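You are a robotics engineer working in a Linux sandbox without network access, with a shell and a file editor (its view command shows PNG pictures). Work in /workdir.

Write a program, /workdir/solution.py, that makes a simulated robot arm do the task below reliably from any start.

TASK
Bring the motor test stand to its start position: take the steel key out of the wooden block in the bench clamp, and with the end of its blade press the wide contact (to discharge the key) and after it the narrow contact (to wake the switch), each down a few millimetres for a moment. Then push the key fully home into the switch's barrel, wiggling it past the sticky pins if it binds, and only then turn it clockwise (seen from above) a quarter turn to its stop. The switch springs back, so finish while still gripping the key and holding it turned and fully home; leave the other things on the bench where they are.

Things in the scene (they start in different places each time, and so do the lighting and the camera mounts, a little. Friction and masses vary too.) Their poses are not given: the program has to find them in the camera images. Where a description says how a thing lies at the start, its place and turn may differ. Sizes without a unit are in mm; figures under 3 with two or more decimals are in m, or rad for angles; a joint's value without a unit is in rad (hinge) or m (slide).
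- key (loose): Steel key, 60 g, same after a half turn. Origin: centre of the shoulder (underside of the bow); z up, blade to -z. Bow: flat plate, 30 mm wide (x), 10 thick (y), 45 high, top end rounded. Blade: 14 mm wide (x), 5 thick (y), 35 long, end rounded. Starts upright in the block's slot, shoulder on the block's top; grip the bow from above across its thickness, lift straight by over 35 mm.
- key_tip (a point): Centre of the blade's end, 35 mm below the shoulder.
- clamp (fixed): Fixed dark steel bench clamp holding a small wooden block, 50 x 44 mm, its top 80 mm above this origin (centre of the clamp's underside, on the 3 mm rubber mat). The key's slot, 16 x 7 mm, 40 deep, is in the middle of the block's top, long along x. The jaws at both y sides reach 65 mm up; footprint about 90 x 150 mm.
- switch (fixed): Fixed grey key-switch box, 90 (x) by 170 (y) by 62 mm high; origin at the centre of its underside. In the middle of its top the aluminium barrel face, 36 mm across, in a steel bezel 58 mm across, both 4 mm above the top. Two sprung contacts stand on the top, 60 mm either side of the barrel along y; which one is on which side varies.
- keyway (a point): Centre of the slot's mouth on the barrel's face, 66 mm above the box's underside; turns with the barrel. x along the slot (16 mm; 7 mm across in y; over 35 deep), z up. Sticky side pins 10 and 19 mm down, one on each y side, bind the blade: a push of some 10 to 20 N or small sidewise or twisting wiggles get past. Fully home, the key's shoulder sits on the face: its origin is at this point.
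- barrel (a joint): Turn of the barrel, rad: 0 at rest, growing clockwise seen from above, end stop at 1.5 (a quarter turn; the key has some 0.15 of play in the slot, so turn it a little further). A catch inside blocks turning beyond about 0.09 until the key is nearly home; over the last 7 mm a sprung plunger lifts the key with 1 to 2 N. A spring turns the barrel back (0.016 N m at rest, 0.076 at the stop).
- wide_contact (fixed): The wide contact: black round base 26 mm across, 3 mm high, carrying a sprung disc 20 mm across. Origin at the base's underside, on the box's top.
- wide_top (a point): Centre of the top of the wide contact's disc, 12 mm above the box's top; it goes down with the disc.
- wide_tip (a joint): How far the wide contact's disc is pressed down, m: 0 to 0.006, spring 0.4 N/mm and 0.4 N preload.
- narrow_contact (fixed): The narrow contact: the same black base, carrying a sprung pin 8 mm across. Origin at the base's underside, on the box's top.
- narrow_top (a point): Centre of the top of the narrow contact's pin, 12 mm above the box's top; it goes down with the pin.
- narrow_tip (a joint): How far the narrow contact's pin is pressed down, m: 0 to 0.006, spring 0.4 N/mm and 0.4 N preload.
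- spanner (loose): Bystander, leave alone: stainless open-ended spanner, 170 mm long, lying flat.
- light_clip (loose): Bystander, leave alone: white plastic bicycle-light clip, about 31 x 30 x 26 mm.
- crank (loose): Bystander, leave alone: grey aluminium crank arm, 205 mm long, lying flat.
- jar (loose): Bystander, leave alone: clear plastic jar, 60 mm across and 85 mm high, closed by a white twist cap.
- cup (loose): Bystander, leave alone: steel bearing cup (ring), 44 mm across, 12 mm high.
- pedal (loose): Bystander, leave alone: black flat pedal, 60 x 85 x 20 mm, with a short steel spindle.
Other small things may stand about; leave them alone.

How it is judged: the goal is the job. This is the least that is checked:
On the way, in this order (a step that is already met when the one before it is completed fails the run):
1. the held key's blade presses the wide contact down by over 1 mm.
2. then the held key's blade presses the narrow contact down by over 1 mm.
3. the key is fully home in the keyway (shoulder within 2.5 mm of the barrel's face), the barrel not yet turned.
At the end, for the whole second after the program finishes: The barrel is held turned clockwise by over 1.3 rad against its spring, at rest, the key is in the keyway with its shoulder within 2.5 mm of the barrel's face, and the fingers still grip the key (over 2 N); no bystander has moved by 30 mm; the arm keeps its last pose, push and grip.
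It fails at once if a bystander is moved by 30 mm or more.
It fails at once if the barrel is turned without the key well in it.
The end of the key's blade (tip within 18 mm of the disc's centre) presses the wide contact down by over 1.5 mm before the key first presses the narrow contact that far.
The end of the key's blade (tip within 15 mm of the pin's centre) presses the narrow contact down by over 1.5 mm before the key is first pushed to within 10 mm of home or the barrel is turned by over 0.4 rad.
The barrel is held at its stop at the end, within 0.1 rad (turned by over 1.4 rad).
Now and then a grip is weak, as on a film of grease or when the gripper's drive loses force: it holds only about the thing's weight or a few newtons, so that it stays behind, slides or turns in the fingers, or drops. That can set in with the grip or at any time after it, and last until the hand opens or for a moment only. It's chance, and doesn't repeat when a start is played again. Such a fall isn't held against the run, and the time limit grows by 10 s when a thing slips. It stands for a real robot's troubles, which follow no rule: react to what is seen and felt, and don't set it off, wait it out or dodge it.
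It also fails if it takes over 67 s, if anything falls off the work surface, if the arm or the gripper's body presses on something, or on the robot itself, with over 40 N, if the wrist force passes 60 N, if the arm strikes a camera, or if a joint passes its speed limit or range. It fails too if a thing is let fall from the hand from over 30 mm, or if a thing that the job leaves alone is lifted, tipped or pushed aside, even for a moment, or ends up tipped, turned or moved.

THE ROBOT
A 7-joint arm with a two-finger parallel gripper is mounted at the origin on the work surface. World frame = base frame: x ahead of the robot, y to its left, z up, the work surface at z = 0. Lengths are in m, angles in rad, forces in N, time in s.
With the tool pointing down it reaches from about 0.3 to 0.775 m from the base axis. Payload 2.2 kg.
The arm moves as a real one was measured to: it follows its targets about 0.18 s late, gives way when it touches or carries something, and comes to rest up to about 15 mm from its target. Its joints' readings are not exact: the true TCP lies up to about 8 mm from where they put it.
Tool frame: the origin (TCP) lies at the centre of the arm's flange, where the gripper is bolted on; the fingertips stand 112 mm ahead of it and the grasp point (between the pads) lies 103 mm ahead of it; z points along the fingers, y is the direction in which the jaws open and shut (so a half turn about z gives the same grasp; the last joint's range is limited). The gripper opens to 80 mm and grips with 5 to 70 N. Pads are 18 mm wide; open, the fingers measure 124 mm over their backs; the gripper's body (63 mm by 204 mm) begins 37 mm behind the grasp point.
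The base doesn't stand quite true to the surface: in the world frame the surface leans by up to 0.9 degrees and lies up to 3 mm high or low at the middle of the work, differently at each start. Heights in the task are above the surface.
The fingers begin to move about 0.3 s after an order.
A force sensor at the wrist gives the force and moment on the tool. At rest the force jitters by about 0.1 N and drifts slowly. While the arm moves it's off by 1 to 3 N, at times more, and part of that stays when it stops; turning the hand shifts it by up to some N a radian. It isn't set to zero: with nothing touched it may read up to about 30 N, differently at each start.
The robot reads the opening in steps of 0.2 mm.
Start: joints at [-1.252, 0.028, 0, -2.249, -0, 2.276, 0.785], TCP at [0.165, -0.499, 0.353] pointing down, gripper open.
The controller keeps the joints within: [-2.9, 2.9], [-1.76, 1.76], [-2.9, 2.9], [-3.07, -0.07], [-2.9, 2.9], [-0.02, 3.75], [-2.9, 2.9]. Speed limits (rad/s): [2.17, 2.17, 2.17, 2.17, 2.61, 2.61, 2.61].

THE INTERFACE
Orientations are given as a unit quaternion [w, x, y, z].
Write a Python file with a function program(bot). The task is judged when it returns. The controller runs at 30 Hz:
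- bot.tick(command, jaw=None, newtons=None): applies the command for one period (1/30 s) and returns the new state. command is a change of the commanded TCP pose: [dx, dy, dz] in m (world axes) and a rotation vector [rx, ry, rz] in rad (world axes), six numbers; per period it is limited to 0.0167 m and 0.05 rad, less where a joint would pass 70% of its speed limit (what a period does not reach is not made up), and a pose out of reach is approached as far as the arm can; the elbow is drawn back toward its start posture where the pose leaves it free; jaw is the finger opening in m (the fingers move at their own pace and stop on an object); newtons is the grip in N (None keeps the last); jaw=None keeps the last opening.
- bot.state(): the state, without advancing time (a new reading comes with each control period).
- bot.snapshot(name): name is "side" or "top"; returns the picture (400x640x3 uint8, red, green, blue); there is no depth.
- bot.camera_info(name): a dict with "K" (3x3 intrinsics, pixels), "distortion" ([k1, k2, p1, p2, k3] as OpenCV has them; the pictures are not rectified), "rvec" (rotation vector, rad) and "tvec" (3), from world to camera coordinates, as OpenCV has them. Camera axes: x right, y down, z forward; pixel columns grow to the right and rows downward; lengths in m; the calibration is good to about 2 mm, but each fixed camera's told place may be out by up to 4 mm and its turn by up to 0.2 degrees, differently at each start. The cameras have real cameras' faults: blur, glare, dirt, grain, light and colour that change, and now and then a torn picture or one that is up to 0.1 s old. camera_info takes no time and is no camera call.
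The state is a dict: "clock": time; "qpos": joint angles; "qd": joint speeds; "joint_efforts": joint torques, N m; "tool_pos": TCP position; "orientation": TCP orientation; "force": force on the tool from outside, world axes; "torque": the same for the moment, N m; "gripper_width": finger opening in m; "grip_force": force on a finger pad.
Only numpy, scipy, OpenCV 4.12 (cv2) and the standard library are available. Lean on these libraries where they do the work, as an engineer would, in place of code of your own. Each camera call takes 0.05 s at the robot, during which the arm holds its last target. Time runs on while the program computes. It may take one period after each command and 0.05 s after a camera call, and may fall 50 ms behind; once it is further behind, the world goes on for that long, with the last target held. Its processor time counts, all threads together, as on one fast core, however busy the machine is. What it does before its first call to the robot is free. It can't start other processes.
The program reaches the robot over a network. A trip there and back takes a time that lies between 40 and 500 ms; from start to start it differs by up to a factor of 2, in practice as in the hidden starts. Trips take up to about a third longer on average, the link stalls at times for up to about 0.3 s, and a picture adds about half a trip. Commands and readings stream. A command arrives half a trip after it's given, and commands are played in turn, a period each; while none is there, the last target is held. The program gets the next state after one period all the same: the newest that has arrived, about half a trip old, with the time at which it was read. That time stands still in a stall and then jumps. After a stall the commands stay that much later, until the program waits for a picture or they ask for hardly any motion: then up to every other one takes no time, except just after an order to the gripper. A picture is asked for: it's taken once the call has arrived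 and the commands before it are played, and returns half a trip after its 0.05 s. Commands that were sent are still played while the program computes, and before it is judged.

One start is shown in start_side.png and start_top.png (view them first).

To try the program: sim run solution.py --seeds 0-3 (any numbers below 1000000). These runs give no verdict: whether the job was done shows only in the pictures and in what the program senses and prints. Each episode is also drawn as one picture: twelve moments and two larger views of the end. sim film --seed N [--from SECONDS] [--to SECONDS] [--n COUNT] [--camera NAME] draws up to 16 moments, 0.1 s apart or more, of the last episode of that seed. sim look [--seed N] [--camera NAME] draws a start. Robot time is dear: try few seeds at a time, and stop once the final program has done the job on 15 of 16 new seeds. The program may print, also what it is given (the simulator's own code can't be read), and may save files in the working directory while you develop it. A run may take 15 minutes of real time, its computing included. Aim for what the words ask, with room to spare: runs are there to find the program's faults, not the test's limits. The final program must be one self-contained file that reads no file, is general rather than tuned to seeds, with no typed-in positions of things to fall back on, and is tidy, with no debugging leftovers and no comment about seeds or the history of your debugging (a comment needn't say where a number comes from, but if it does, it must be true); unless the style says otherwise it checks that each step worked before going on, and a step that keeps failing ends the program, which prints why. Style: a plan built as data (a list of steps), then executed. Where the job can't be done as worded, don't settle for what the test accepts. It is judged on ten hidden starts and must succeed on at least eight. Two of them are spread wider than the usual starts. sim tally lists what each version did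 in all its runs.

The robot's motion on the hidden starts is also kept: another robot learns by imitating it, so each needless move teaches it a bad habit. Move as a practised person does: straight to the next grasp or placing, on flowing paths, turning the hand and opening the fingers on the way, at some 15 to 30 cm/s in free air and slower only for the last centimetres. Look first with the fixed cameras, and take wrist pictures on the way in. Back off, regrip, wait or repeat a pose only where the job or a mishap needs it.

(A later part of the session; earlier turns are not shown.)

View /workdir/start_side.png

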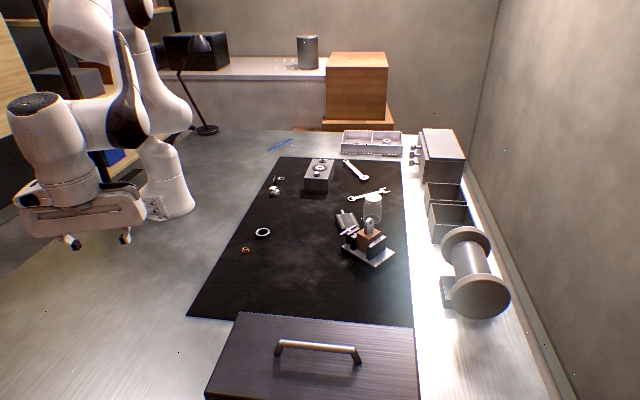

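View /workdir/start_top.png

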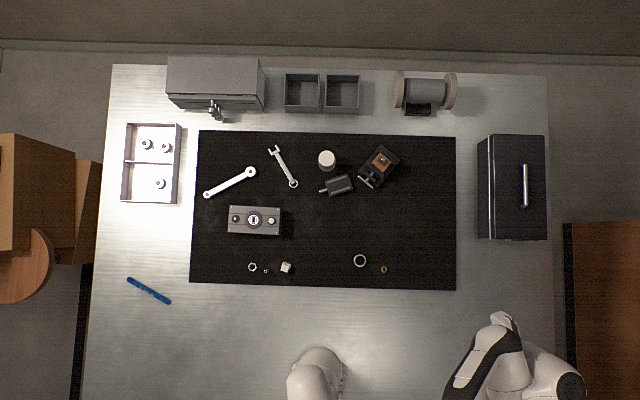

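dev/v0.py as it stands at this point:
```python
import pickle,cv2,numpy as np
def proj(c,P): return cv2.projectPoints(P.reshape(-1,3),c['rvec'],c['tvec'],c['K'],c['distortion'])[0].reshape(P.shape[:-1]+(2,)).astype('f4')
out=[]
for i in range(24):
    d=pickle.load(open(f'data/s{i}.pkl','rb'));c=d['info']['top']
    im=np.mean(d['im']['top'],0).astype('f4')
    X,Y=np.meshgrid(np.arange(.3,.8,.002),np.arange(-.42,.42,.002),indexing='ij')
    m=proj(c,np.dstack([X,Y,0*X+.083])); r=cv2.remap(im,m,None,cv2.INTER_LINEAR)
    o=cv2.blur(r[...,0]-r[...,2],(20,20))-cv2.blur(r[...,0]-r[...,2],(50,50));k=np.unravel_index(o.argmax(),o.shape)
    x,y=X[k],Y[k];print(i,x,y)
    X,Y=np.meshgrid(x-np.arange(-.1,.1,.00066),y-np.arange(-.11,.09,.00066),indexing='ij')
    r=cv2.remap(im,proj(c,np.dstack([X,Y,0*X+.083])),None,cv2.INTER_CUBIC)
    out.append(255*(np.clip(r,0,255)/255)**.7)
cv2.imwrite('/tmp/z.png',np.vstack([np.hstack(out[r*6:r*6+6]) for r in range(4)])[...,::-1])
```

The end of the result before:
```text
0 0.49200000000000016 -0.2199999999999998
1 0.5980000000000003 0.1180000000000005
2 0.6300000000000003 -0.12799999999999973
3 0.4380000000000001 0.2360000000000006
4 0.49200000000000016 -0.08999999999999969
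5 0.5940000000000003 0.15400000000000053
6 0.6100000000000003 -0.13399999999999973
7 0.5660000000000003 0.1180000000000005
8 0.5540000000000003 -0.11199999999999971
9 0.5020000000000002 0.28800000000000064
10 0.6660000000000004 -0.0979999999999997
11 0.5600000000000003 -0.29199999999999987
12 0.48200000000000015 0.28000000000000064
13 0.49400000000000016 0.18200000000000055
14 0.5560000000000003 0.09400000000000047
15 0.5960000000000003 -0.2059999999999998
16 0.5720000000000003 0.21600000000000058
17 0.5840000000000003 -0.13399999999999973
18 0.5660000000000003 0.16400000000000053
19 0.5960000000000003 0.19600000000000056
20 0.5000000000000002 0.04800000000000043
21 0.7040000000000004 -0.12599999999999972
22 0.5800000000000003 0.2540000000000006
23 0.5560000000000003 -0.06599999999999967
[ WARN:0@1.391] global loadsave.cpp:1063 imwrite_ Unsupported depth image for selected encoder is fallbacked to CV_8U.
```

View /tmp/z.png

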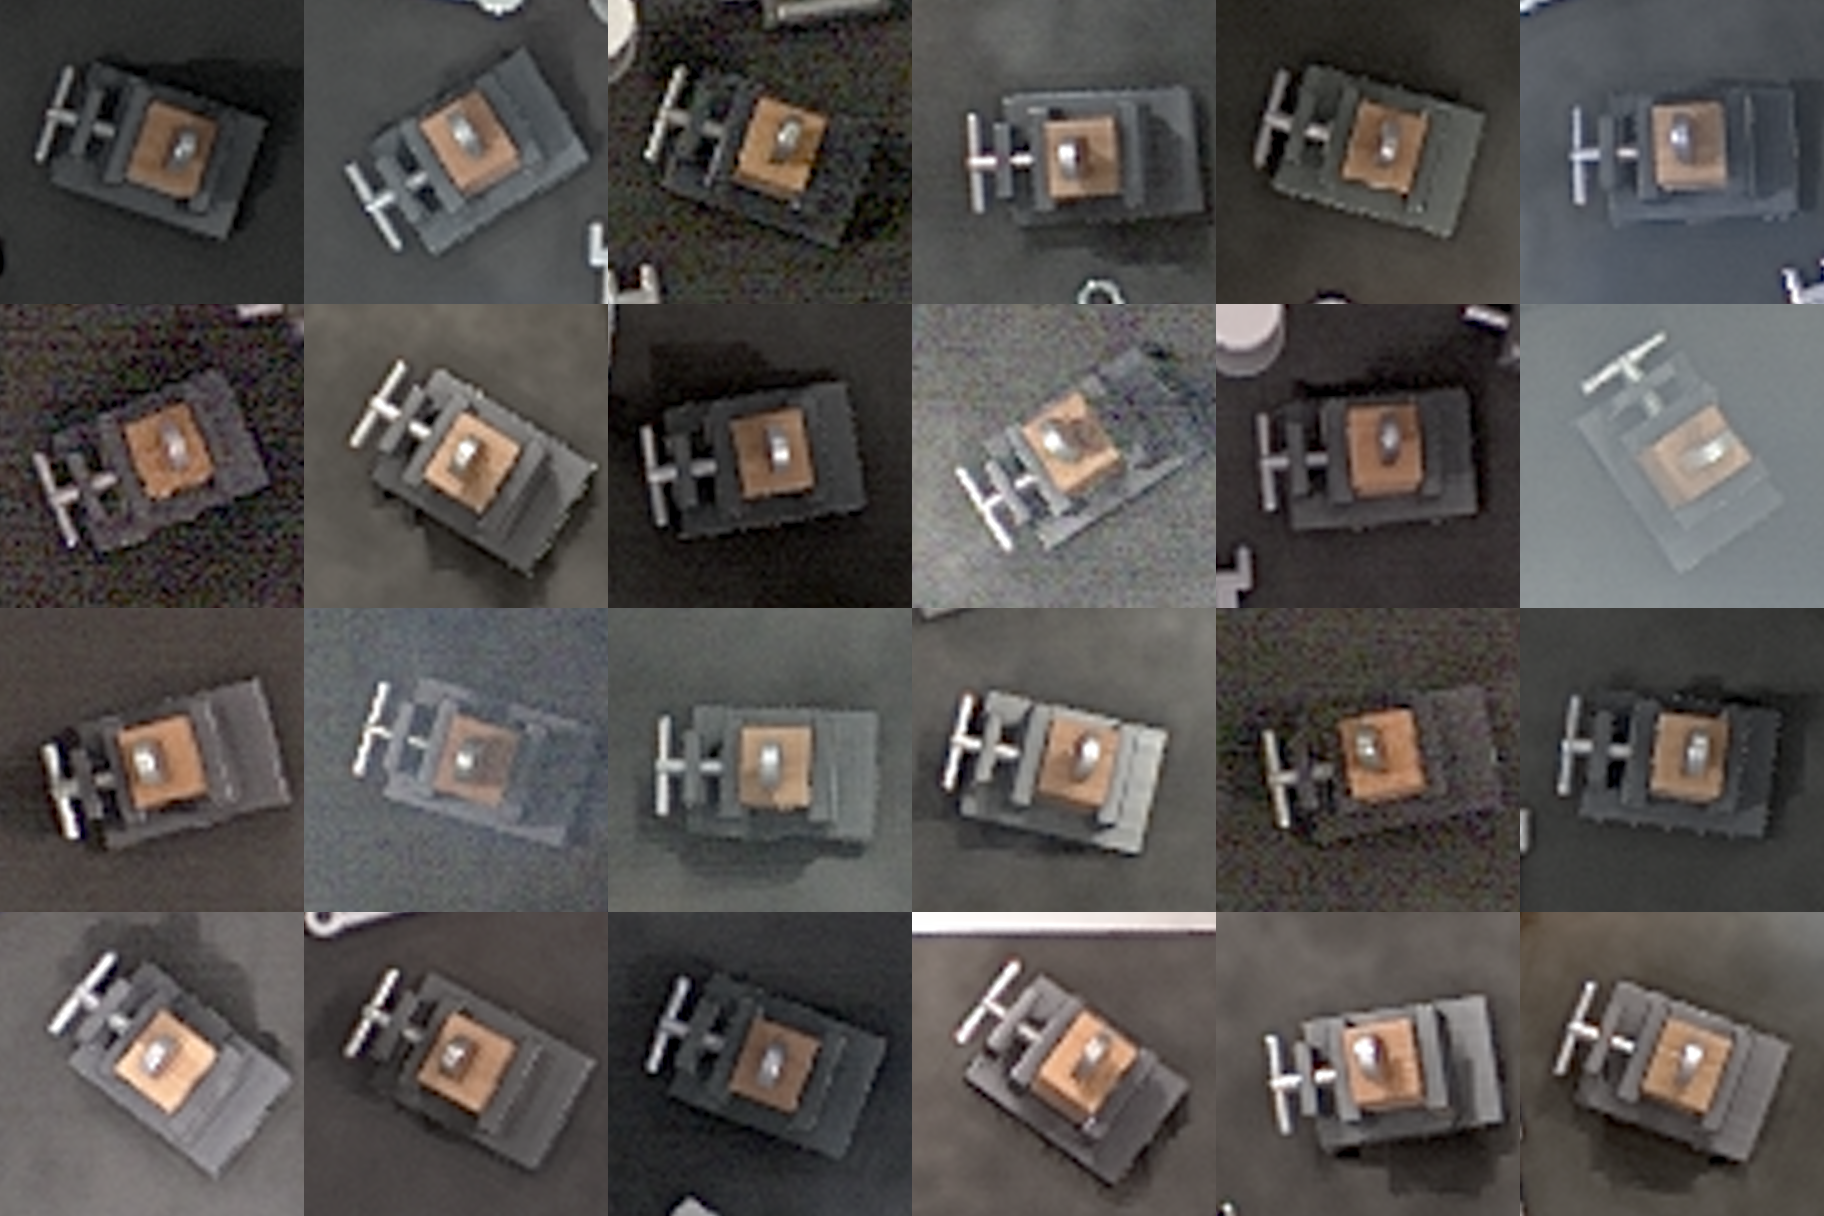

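```bash
cd /workdir; cat > dev/vision.py <<'E'
import cv2
import numpy as np
from scipy.optimize import least_squares

MAT = 0.003
BLOCK_TOP = MAT + 0.080
BOX_TOP = MAT + 0.062
FACE = BOX_TOP + 0.004
CONTACT_TOP = BOX_TOP + 0.012
CONTACT_SPACING = 0.060

# A model is a list of flat patches, painted bottom to top, each of one unknown colour:
# (heights, centre x, centre y, half length, half width, corner radius), in mm.
def disc(heights, y, radius):
    return (heights, 0, y, radius, radius, radius)

SWITCH_MODEL = [
    ((3, 24, 45), 0, 0, 45, 85, 0),      # box sides
    ((65,), 0, 0, 45, 85, 0),            # box top
    disc((69,), 0, 29),                  # bezel
    disc((69,), 0, 18),                  # barrel face
    ((69,), 0, 0, 8, 3.5, 0),            # slot
    disc((68,), 60, 13),                 # base of the wide contact
    disc((68,), -60, 13),                # base of the narrow contact
    disc((77,), 60, 10),                 # wide disc
    disc((77,), -60, 4),                 # narrow pin
]
def clamp_model(g=(0,13,50,76,31,3,32,28,6)):
  return [
    ((g[1],), 0, g[0], 45, 75, 0),             # foot
    ((g[2],), 0, 55, 4, 22, 0),            # screw
    ((g[2],), 0, g[3], g[4], g[5], g[5]),            # handle
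    ((g[2]+8,), 0, 57, 22, 5, 0),            # screw's bearing
    ((50, 60, 70), 0, 0, 25, 22, 0),     # block sides
    ((68,), 0, g[7], g[6], g[8], 0),            # jaws
    ((68,), 0, -g[7], g[6], g[8], 0),
    ((83,), 0, 0, 25, 22, 0),            # block top
    ((86, 96, 106, 114), 0, 0, 15, 5, 0),  # bow
    ((125,), 0, 0, 7, 4, 3),             # glint on the bow
]
CLAMP_MODEL=clamp_model()

def rot2(angle):
    c, s = np.cos(angle), np.sin(angle)
    return np.array([[c, -s], [s, c]])

class Camera:
    def __init__(self, info):
        self.K, self.dist = np.array(info["K"], float), np.array(info["distortion"], float)
        self.rvec, self.tvec = np.array(info["rvec"], float), np.array(info["tvec"], float)
        self.R = cv2.Rodrigues(self.rvec)[0]
        self.centre = -self.R.T @ self.tvec

    def project(self, points):
        points = np.asarray(points, float)
        pixels = cv2.projectPoints(points.reshape(-1, 3), self.rvec, self.tvec, self.K, self.dist)[0]
        return pixels.reshape(points.shape[:-1] + (2,))

    def slopes(self, pixels):
        """Sideways run of each pixel's ray per unit of height."""
        flat = cv2.undistortPoints(np.asarray(pixels, float).reshape(-1, 1, 2), self.K, self.dist)[:, 0]
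        rays = np.c_[flat, np.ones(len(flat))] @ self.R
        return rays[:, :2] / rays[:, 2:]

def coverage(patch, x, y, blur):
    _, cx, cy, hx, hy, radius = patch
    dx, dy = np.abs(x - cx) - hx + radius, np.abs(y - cy) - hy + radius
    outside = np.hypot(np.maximum(dx, 0), np.maximum(dy, 0)) + np.minimum(np.maximum(dx, dy), 0) - radius
    return 0.5 - 0.5 * np.tanh(outside / blur)

def fit_model(camera, image, model, pose, extent, full=False, nfev=12):
    """Refines pose (x, y, yaw); returns it and the share of the picture's variance the model explains."""
    pose=np.array(pose,float)
    corners = np.array([[1, 1], [1, -1], [-1, -1], [-1, 1]]) * extent @ rot2(pose[2]).T + pose[:2]
    region = np.zeros(image.shape[:2], np.uint8)
    cv2.fillConvexPoly(region, camera.project(np.c_[corners, np.full(4, BOX_TOP)]).round().astype(np.int32), 1)
    rows, cols = np.nonzero(region)
    slopes = camera.slopes(np.c_[cols, rows])
    seen = image[rows, cols].astype(float)
    shading = np.c_[np.ones(len(rows)), slopes - slopes.mean(0)]

    def residual(p):
        turn = rot2(p[2])
        run, foot = slopes @ turn, 1000 * (camera.centre[:2] - p[:2]) @ turn
        free, layers = np.ones(len(rows)), []
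        for patch in reversed(model):
            cover = np.max([coverage(patch, *(foot + run * (z - 1000 * camera.centre[2])).T, 2.0) for z in patch[0]], 0)
            layers.append(cover * free)
            free = free * (1 - cover)
        basis = np.column_stack(layers + [shading])
        colours = np.linalg.solve(basis.T @ basis + 1e-3 * np.eye(basis.shape[1]), basis.T @ seen)
        return (basis @ colours - seen).ravel()
    if nfev==0: return residual(pose)/seen.std()
    fit = least_squares(residual, pose, x_scale=[0.001, 0.001, 0.02], max_nfev=nfev, ftol=1e-4, loss='soft_l1', f_scale=0.3*seen.std())
    q=1 - fit.fun.var() / seen.var(0).mean()
    if full:
        o=np.zeros_like(image);o[rows,cols]=fit.fun.reshape(-1,3)+seen
        return fit.x,q,o
    return fit.x, q

CELL = 0.003
def plan_view(camera, image, height):
    xs, ys = np.arange(0.2, 0.88, CELL), np.arange(-0.52, 0.52, CELL)
    coarse = np.dstack(np.meshgrid(xs, ys, [height], indexing="ij"))
    return cv2.remap(image, camera.project(coarse).astype(np.float32), None, cv2.INTER_LINEAR), xs, ys

def template(patches, shades, yaw, reach):
    ticks = np.arange(-reach, reach + 1) * CELL * 1000
    x, y = np.moveaxis(np.dstack(np.meshgrid(ticks, ticks, indexing="ij")) @ rot2(yaw), 2, 0)
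    picture = np.zeros(x.shape)
    for patch, shade in zip(patches, shades):
        picture += coverage(patch, x, y, 2.0) * (shade - picture)
    return picture.astype(np.float32)

def best_match(view, patches, shades, yaws, reach):
    ...

def find_switch(camera,image,full=False):
    view,xs,ys=plan_view(camera,image.mean(2),BOX_TOP)
    best=(-1,)
    for yaw in np.radians(np.arange(-90,90,10)):
        t=template(SWITCH_MODEL[1:7],(1,.3,1.8,.3,.6,.6),yaw,32)
        _,s,_,(j,i)=cv2.minMaxLoc(cv2.matchTemplate(view,t,cv2.TM_CCOEFF_NORMED))
        best=max(best,(s,xs[i+32],ys[j+32],yaw))
    s,x,y,yaw=best
    fits=[fit_model(camera,image,SWITCH_MODEL,(x,y,yaw+h),(.055,.095),full) for h in(0,np.pi)]
    fits.sort(key=lambda f:-f[1])
    print('sw %.2f'%s,fits[0][0].round(4),'%.3f %.3f'%(fits[0][1],fits[1][1]),end=' ')
    return fits[0]

def find_clamp(camera,image,full=False):
    view,xs,ys=plan_view(camera,image,BLOCK_TOP)
    warm=view[...,0]-view[...,2]
    t=template([disc((),0,26),disc((),0,10)],(1,.3),0,16)
    m=cv2.matchTemplate(warm,t,cv2.TM_CCOEFF_NORMED)
    _,s,_,(j,i)=cv2.minMaxLoc(m)
    m2=m.copy();cv2.circle(m2,(j,i),15,0,-1)
    x,y=xs[i+16],ys[j+16]
    yaws=np.radians(np.arange(0,360,10))
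    c=[np.mean(fit_model(camera,image,CLAMP_MODEL,(x,y,a),(.09,.09),nfev=0)**2) for a in yaws]
    f=fit_model(camera,image,CLAMP_MODEL,(x,y,yaws[np.argmin(c)]),(.05,.092),full)
    print('cl %.2f %.2f'%(s,m2.max()),f[0].round(4),'%.3f'%f[1])
    return f
E
cat > dev/v1.py <<'E'
import pickle,time,sys;sys.path.insert(0,'dev')
from vision import *
out=[];P=[]
for i in range(24):
    d=pickle.load(open(f'data/s{i}.pkl','rb'));c=Camera(d['info']['top'])
    im=np.mean(d['im']['top'],0).astype('f4');t=time.time()
    print(i,end=' ');a=find_switch(c,im,True);t1=time.time();b=find_clamp(c,im,True);#print(t1-t,time.time()-t1)
    P.append((a[0],b[0]))
    for f in(a,b):
        u,v=c.project([*f[0][:2],.07]).astype(int)
        out.append(cv2.resize(np.vstack([x[v-28:v+28,u-36:u+36] for x in(im,f[2])]),None,fx=3,fy=3,interpolation=cv2.INTER_CUBIC))
print(t1-t,time.time()-t1)
pickle.dump(P,open('data/poses.pkl','wb'))
cv2.imwrite('/tmp/z.png',(255*(np.clip(np.vstack([np.hstack(out[r*8:r*8+8]) for r in range(6)])[...,::-1],0,255)/255)**.7).astype('u1'))
E
OMP_NUM_THREADS=1 python3 dev/v1.py
```

View /tmp/z.png

```text
0 sw 0.85 [0.5308 0.1219 3.367 ] 0.796 0.763 cl 0.84 0.60 [ 0.4945 -0.2216  5.9512] 0.701
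1 sw 0.89 [ 0.4829 -0.2537 -0.0902] 0.909 0.875 cl 0.84 0.55 [0.6032 0.1189 3.1077] 0.405
2 sw 0.90 [ 0.5515  0.1399 -0.4482] 0.910 0.869 cl 0.85 0.85 [ 0.7203 -0.0075  1.9434] 0.731
3 sw 0.94 [ 0.6074 -0.2717  2.7997] 0.884 0.858 cl 0.87 0.67 [0.4353 0.2372 0.0672] 0.675
4 sw 0.94 [ 0.6474  0.1333 -0.3275] 0.932 0.909 cl 0.88 0.87 [ 0.495  -0.0887  6.0141] 0.687
5 sw 0.90 [ 0.5651 -0.0661  2.6836] 0.928 0.905 cl 0.84 0.50 [0.5989 0.1562 0.0392] 0.689
6 sw 0.95 [ 0.5245  0.1461 -0.1717] 0.927 0.900 cl 0.89 0.80 [ 0.612  -0.1325  0.3845] 0.727
7 sw 0.94 [ 0.5309 -0.248   3.4627] 0.930 0.900 cl 0.89 0.63 [0.5649 0.1204 5.7326] 0.685
8 sw 0.89 [0.6274 0.0842 3.0145] 0.933 0.889 cl 0.89 0.84 [ 0.5549 -0.1082  0.1683] 0.759
9 sw 0.90 [ 0.5001 -0.3281  0.4163] 0.887 0.851 cl 0.79 0.58 [0.5093 0.2968 0.5703] 0.655
10 sw 0.86 [0.6451 0.2379 0.3368] 0.921 0.892 cl 0.89 0.85 [ 0.7647 -0.0058  0.3252] 0.758
11 sw 0.94 [ 0.602   0.2489 -0.3678] 0.916 0.872 cl 0.83 0.81 [ 0.5634 -0.2996  5.3019] 0.749
12 sw 0.91 [ 0.5274 -0.0835  2.7522] 0.940 0.898 cl 0.83 0.58 [0.4808 0.2858 0.2564] 0.729
13 sw 0.93 [ 0.6404 -0.2445  2.644 ] 0.919 0.878 cl 0.91 0.85 [ 0.6362 -0.0456  5.2013] 0.843
14 sw 0.92 [ 0.4887 -0.1346  3.3592] 0.930 0.891 cl 0.87 0.45 [ 0.5529  0.0964 -0.0261] 0.735
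15 sw 0.93 [ 0.5454  0.2573 -0.1552] 0.905 0.857 cl 0.87 0.55 [ 0.5961 -0.2039  6.054 ] 0.567
16 sw 0.94 [ 0.6029 -0.2395  3.4948] 0.922 0.877 cl 0.85 0.83 [ 0.7113 -0.0191  4.0108] 0.676
17 sw 0.93 [0.5385 0.1911 3.2512] 0.931 0.910 cl 0.87 0.85 [ 0.5872 -0.1334  6.1437] 0.747
18 sw 0.89 [ 0.655  -0.0697  0.0773] 0.930 0.903 cl 0.86 0.49 [0.5702 0.1674 5.6192] 0.770
19 sw 0.92 [ 0.5582 -0.2382  0.0387] 0.905 0.855 cl 0.85 0.76 [0.5987 0.202  5.7927] 0.770
20 sw 0.86 [ 0.4956 -0.1834  3.6295] 0.870 0.817 cl 0.88 0.53 [0.5004 0.0503 5.9155] 0.760
21 sw 0.90 [0.5999 0.1947 2.7531] 0.926 0.886 cl 0.84 0.60 [ 0.7071 -0.1294  5.6471] 0.695
22 sw 0.93 [ 0.5382 -0.2871  0.3356] 0.939 0.908 cl 0.83 0.49 [0.5826 0.2572 0.153 ] 0.623
23 sw 0.71 [ 0.6439  0.1424 -0.2841] 0.908 0.866 cl 0.89 0.59 [ 0.5574 -0.0642  5.9247] 0.684
0.11487507820129395 0.15117716789245605
```

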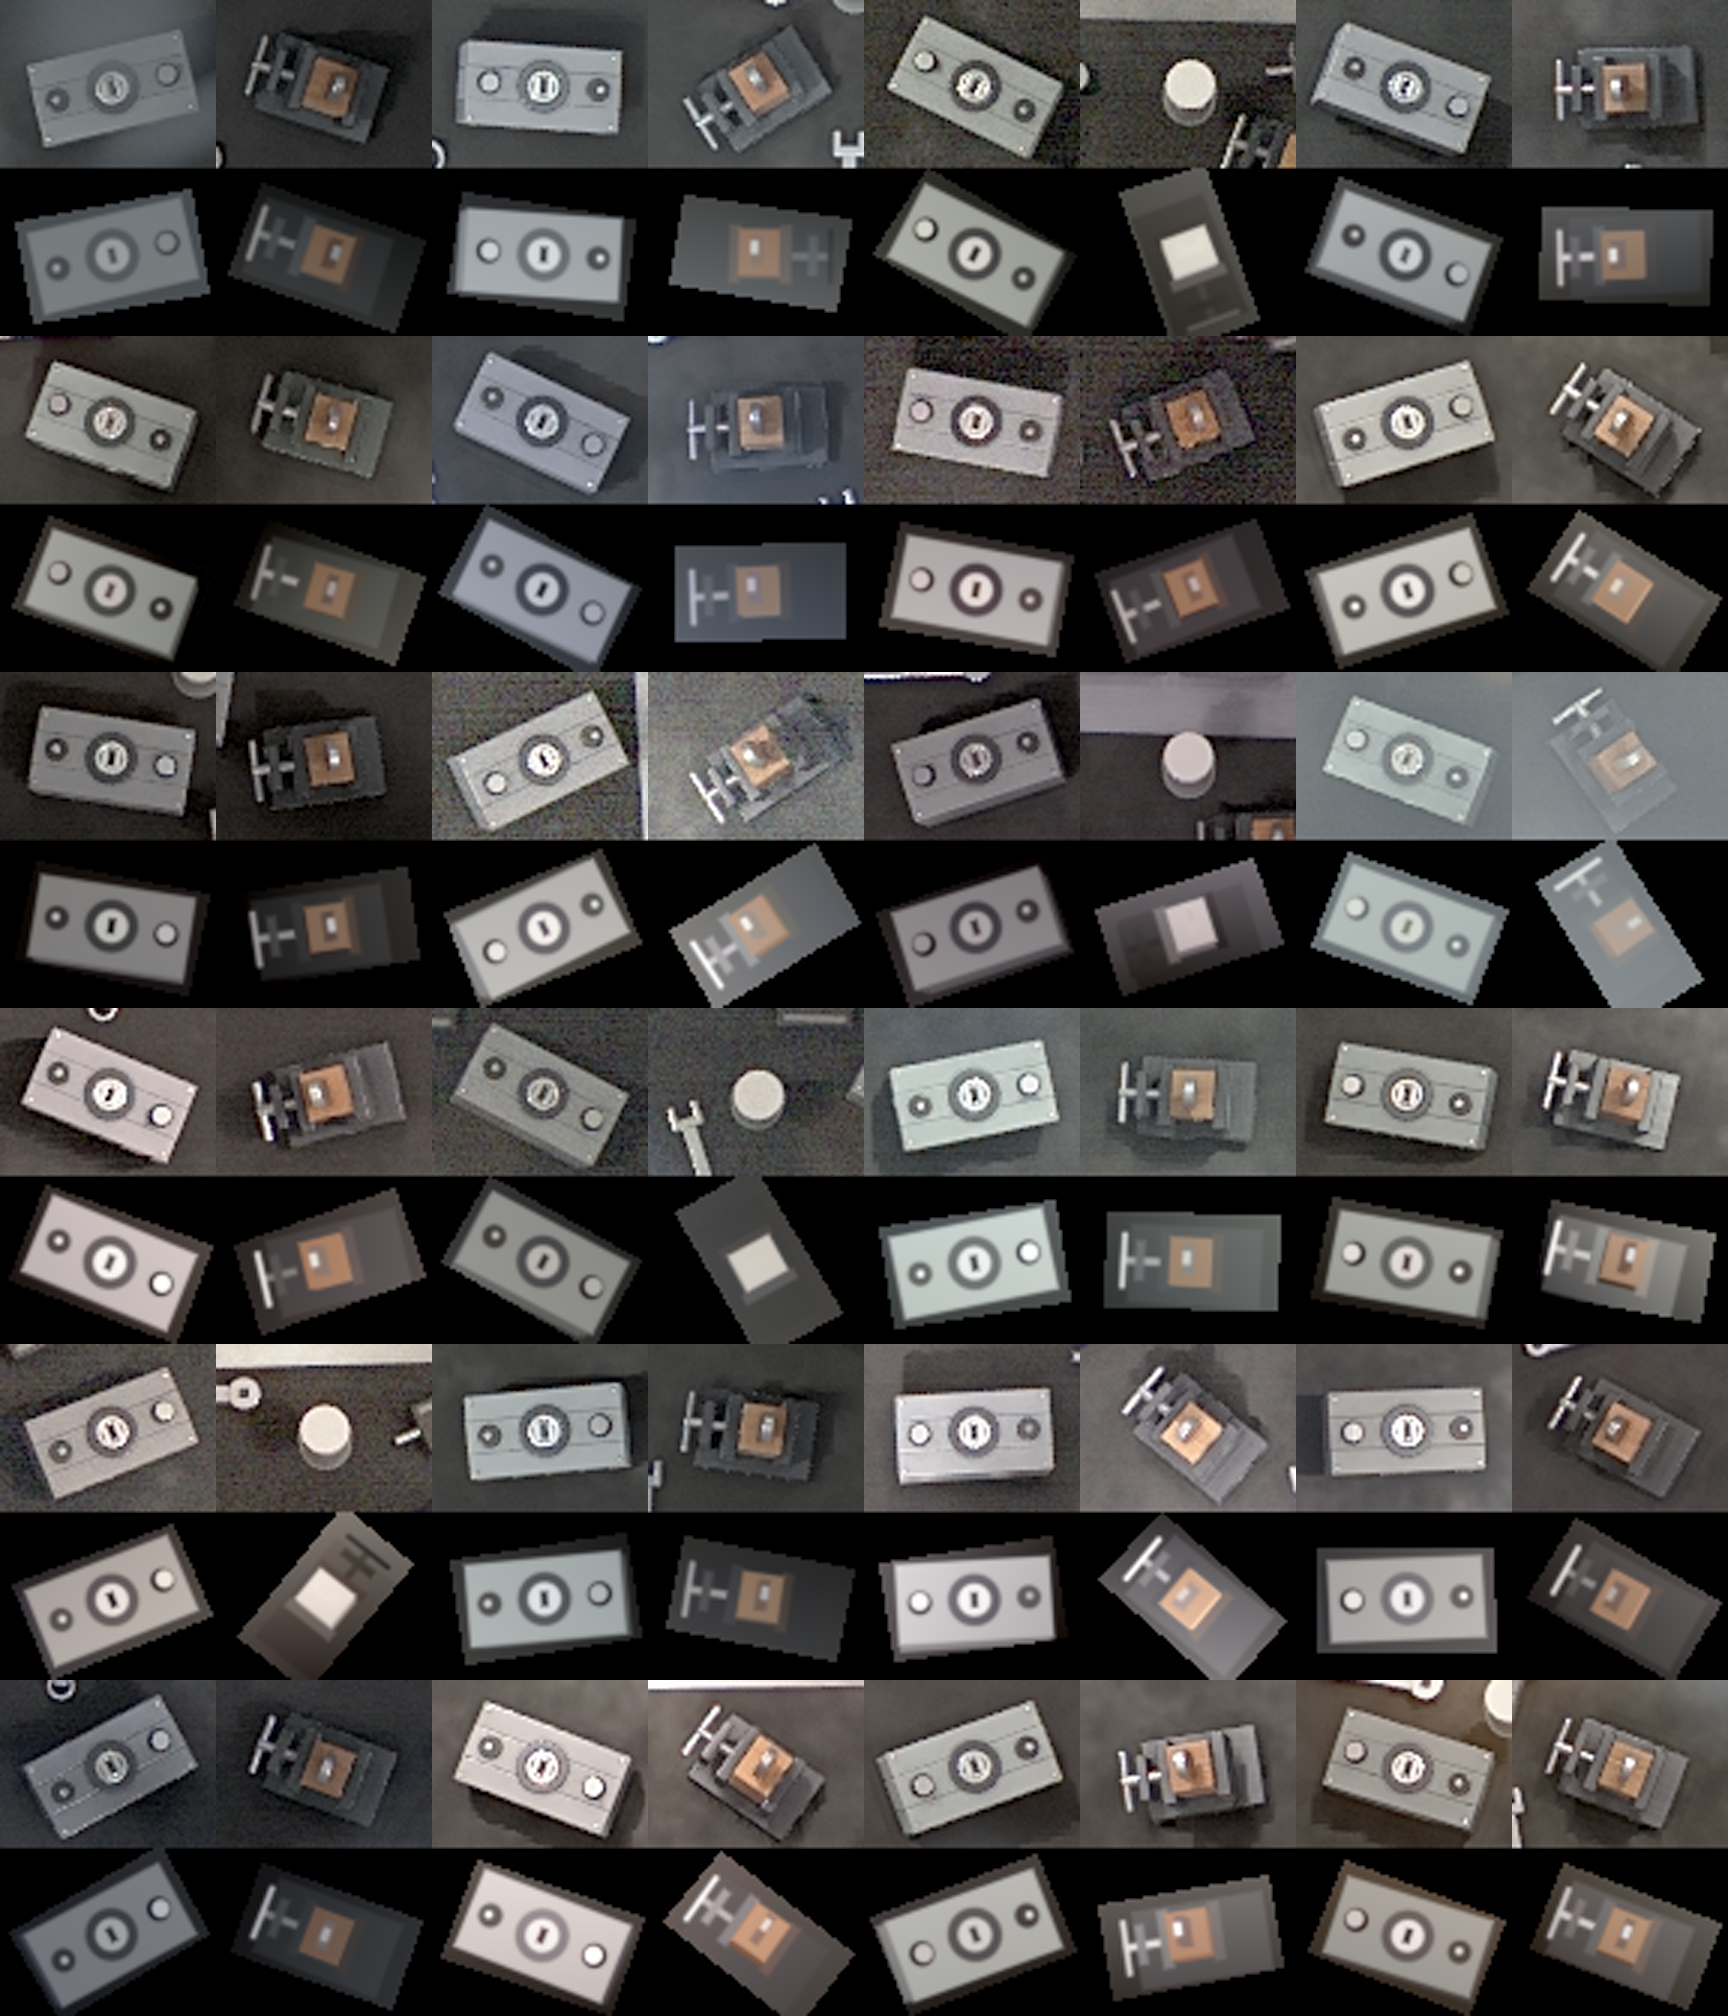

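```bash
cd /workdir; python3 - <<'E'
s=open('dev/vision.py').read()
s=s[:s.index('def find_clamp')]+'''
def find_clamp(camera,image,full=False):
    view,xs,ys=plan_view(camera,image,BLOCK_TOP)
    grey=view.mean(2)
    pale=view[(grey>np.percentile(grey,50))&(view.max(2)<245)]
    white=np.median(pale/pale.mean(1,keepdims=True),0)
    bal=view/white
    warm=((bal[...,0]-bal[...,2])/(cv2.blur(grey,(3,3))+40)).astype(np.float32)
    t=template([disc((),0,26),disc((),0,10)],(1,.3),0,16)
    m=cv2.matchTemplate(warm,t,cv2.TM_CCOEFF)*cv2.matchTemplate(warm,t,cv2.TM_CCOEFF_NORMED).clip(0)**2
    _,s,_,(j,i)=cv2.minMaxLoc(m)
    m2=m.copy();cv2.circle(m2,(j,i),15,0,-1)
    x,y=xs[i+16],ys[j+16]
    X=np.dstack(np.meshgrid(x+CELL*np.arange(-35,36),y+CELL*np.arange(-35,36),[0.06],indexing='ij'))
    loc=cv2.remap(image.mean(2),camera.project(X).astype('f4'),None,cv2.INTER_LINEAR)
    yaws=np.radians(np.arange(0,360,6))
    c=np.array([cv2.matchTemplate(loc,template([CLAMP_MODEL[k] for k in (1,2,7)],(1,1.5,.8),a,31),cv2.TM_CCOEFF_NORMED).max() for a in yaws])
    pk=[k for k in np.argsort(-c) if c[k]>=max(c[k-1],c[(k+1)%len(c)])][:2]
    fs=[fit_model(camera,image,CLAMP_MODEL,(x,y,yaws[k]),(.05,.092),full) for k in pk]
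    f=max(fs,key=lambda f:f[1])
    print('cl %.2f %.2f'%(s,m2.max()),c[pk].round(2),f[0].round(4),[round(float(f[1]),2) for f in fs])
    return f
'''
open('dev/vision.py','w').write(s)
E
OMP_NUM_THREADS=1 python3 dev/v1.py
cat > dev/v2.py <<'E'
import pickle,time,sys;sys.path.insert(0,'dev')
from vision import *
P=pickle.load(open('data/poses.pkl','rb'))
D=[pickle.load(open(f'data/s{i}.pkl','rb')) for i in range(24)]
D=[(Camera(d['info']['top']),np.mean(d['im']['top'],0).astype('f4')) for d in D]
g=np.array((0,13,50,76,31,3,32,28,6.));po=[p[1] for p in P]
for it in range(4):
    g=least_squares(lambda g:np.concatenate([fit_model(c,im,clamp_model(g),p,(.05,.092),nfev=0) for (c,im),p in zip(D,po)]),g,max_nfev=6).x
    f=[fit_model(c,im,clamp_model(g),p,(.05,.092)) for (c,im),p in zip(D,po)];po=[x[0] for x in f]
    print(g.round(1),np.mean([x[1] for x in f]))
print((np.array(po)-[p[1] for p in P]).std(0))
E
OMP_NUM_THREADS=1 python3 dev/v2.py
```

```text
0 sw 0.85 [0.5308 0.1219 3.367 ] 0.796 0.763 cl 38.67 2.50 [0.73 0.44] [ 0.4945 -0.2216  5.9512] [0.71, 0.46]
1 sw 0.89 [ 0.4829 -0.2537 -0.0902] 0.909 0.875 cl 41.57 3.70 [0.63 0.42] [0.6041 0.1222 0.5338] [0.7, 0.41]
2 sw 0.90 [ 0.5515  0.1399 -0.4482] 0.910 0.869 cl 39.39 3.29 [0.73 0.43] [ 0.6363 -0.1288  5.9458] [0.71, 0.55]
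3 sw 0.94 [ 0.6074 -0.2717  2.7997] 0.884 0.858 cl 33.94 9.52 [0.62 0.39] [0.4354 0.2372 0.0684] [0.66, 0.46]
4 sw 0.94 [ 0.6474  0.1333 -0.3275] 0.932 0.909 cl 38.48 3.32 [0.59 0.46] [ 0.4951 -0.0887  6.0143] [0.69, 0.46]
5 sw 0.90 [ 0.5651 -0.0661  2.6836] 0.928 0.905 cl 36.31 6.78 [0.67 0.37] [0.5989 0.1562 0.0389] [0.69, 0.42]
6 sw 0.95 [ 0.5245  0.1461 -0.1717] 0.927 0.900 cl 42.94 2.50 [0.74 0.45] [ 0.612  -0.1325  0.3848] [0.73, 0.48]
7 sw 0.94 [ 0.5309 -0.248   3.4627] 0.930 0.900 cl 34.71 4.77 [0.72 0.42] [0.5649 0.1204 5.7326] [0.68, 0.5]
8 sw 0.89 [0.6274 0.0842 3.0145] 0.933 0.889 cl 38.26 2.18 [0.73 0.52] [ 0.5549 -0.1082  0.1679] [0.76, 0.52]
9 sw 0.90 [ 0.5001 -0.3281  0.4163] 0.887 0.851 cl 26.31 3.00 [0.61 0.31] [0.5093 0.2968 0.5704] [0.66, 0.39]
10 sw 0.86 [0.6451 0.2379 0.3368] 0.921 0.892 cl 38.97 2.82 [0.51 0.36] [ 0.6724 -0.097   0.0824] [0.75, 0.61]
11 sw 0.94 [ 0.602   0.2489 -0.3678] 0.916 0.872 cl 22.48 5.79 [0.75 0.43] [ 0.5634 -0.2997  5.3015] [0.75, 0.41]
12 sw 0.91 [ 0.5274 -0.0835  2.7522] 0.940 0.898 cl 34.34 4.06 [0.74 0.56] [0.4809 0.2858 0.2582] [0.73, 0.43]
13 sw 0.93 [ 0.6404 -0.2445  2.644 ] 0.919 0.878 cl 27.30 5.79 [0.65 0.33] [0.4938 0.1825 5.9851] [0.67, 0.35]
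14 sw 0.92 [ 0.4887 -0.1346  3.3592] 0.930 0.891 cl 36.53 2.69 [0.74 0.45] [ 0.5529  0.0964 -0.0261] [0.74, 0.4]
15 sw 0.93 [ 0.5454  0.2573 -0.1552] 0.905 0.857 cl 33.99 3.25 [0.45 0.33] [ 0.5964 -0.204   6.0575] [0.57, 0.58]
16 sw 0.94 [ 0.6029 -0.2395  3.4948] 0.922 0.877 cl 32.84 2.52 [0.8  0.56] [0.5765 0.2197 0.189 ] [0.78, 0.53]
17 sw 0.93 [0.5385 0.1911 3.2512] 0.931 0.910 cl 39.48 4.64 [0.81 0.46] [ 0.5872 -0.1334  6.1445] [0.75, 0.62]
18 sw 0.89 [ 0.655  -0.0697  0.0773] 0.930 0.903 cl 38.53 2.54 [0.73 0.53] [0.5702 0.1674 5.6184] [0.77, 0.53]
19 sw 0.92 [ 0.5582 -0.2382  0.0387] 0.905 0.855 cl 33.05 3.45 [0.77 0.5 ] [0.5987 0.202  5.7927] [0.77, 0.47]
20 sw 0.86 [ 0.4956 -0.1834  3.6295] 0.870 0.817 cl 39.22 3.78 [0.76 0.43] [0.5004 0.0503 5.9151] [0.76, 0.36]
21 sw 0.90 [0.5999 0.1947 2.7531] 0.926 0.886 cl 34.22 4.95 [0.66 0.32] [ 0.707  -0.1294  5.6468] [0.69, 0.52]
22 sw 0.93 [ 0.5382 -0.2871  0.3356] 0.939 0.908 cl 30.10 2.33 [0.59 0.47] [0.5826 0.2572 0.1538] [0.63, 0.44]
23 sw 0.71 [ 0.6439  0.1424 -0.2841] 0.908 0.866 cl 34.04 4.91 [0.67 0.4 ] [ 0.5575 -0.0642  5.9255] [0.69, 0.52]
0.11743664741516113 0.1668250560760498
[ 7.4 15.  49.5 76.6 32.4  2.2 34.1 28.9  5.2] 0.7371813639801057
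[ 7.9 15.9 48.9 77.  32.4  2.2 34.3 29.4  5.3] 0.745652500075113
[ 8.4 15.7 48.4 77.4 32.4  2.2 34.3 29.7  5.4] 0.753534653293415
[ 8.7 15.8 48.2 77.8 32.4  2.2 34.3 30.1  5.4] 0.758693380551406
[0.00044777 0.00028626 0.00278989]
```

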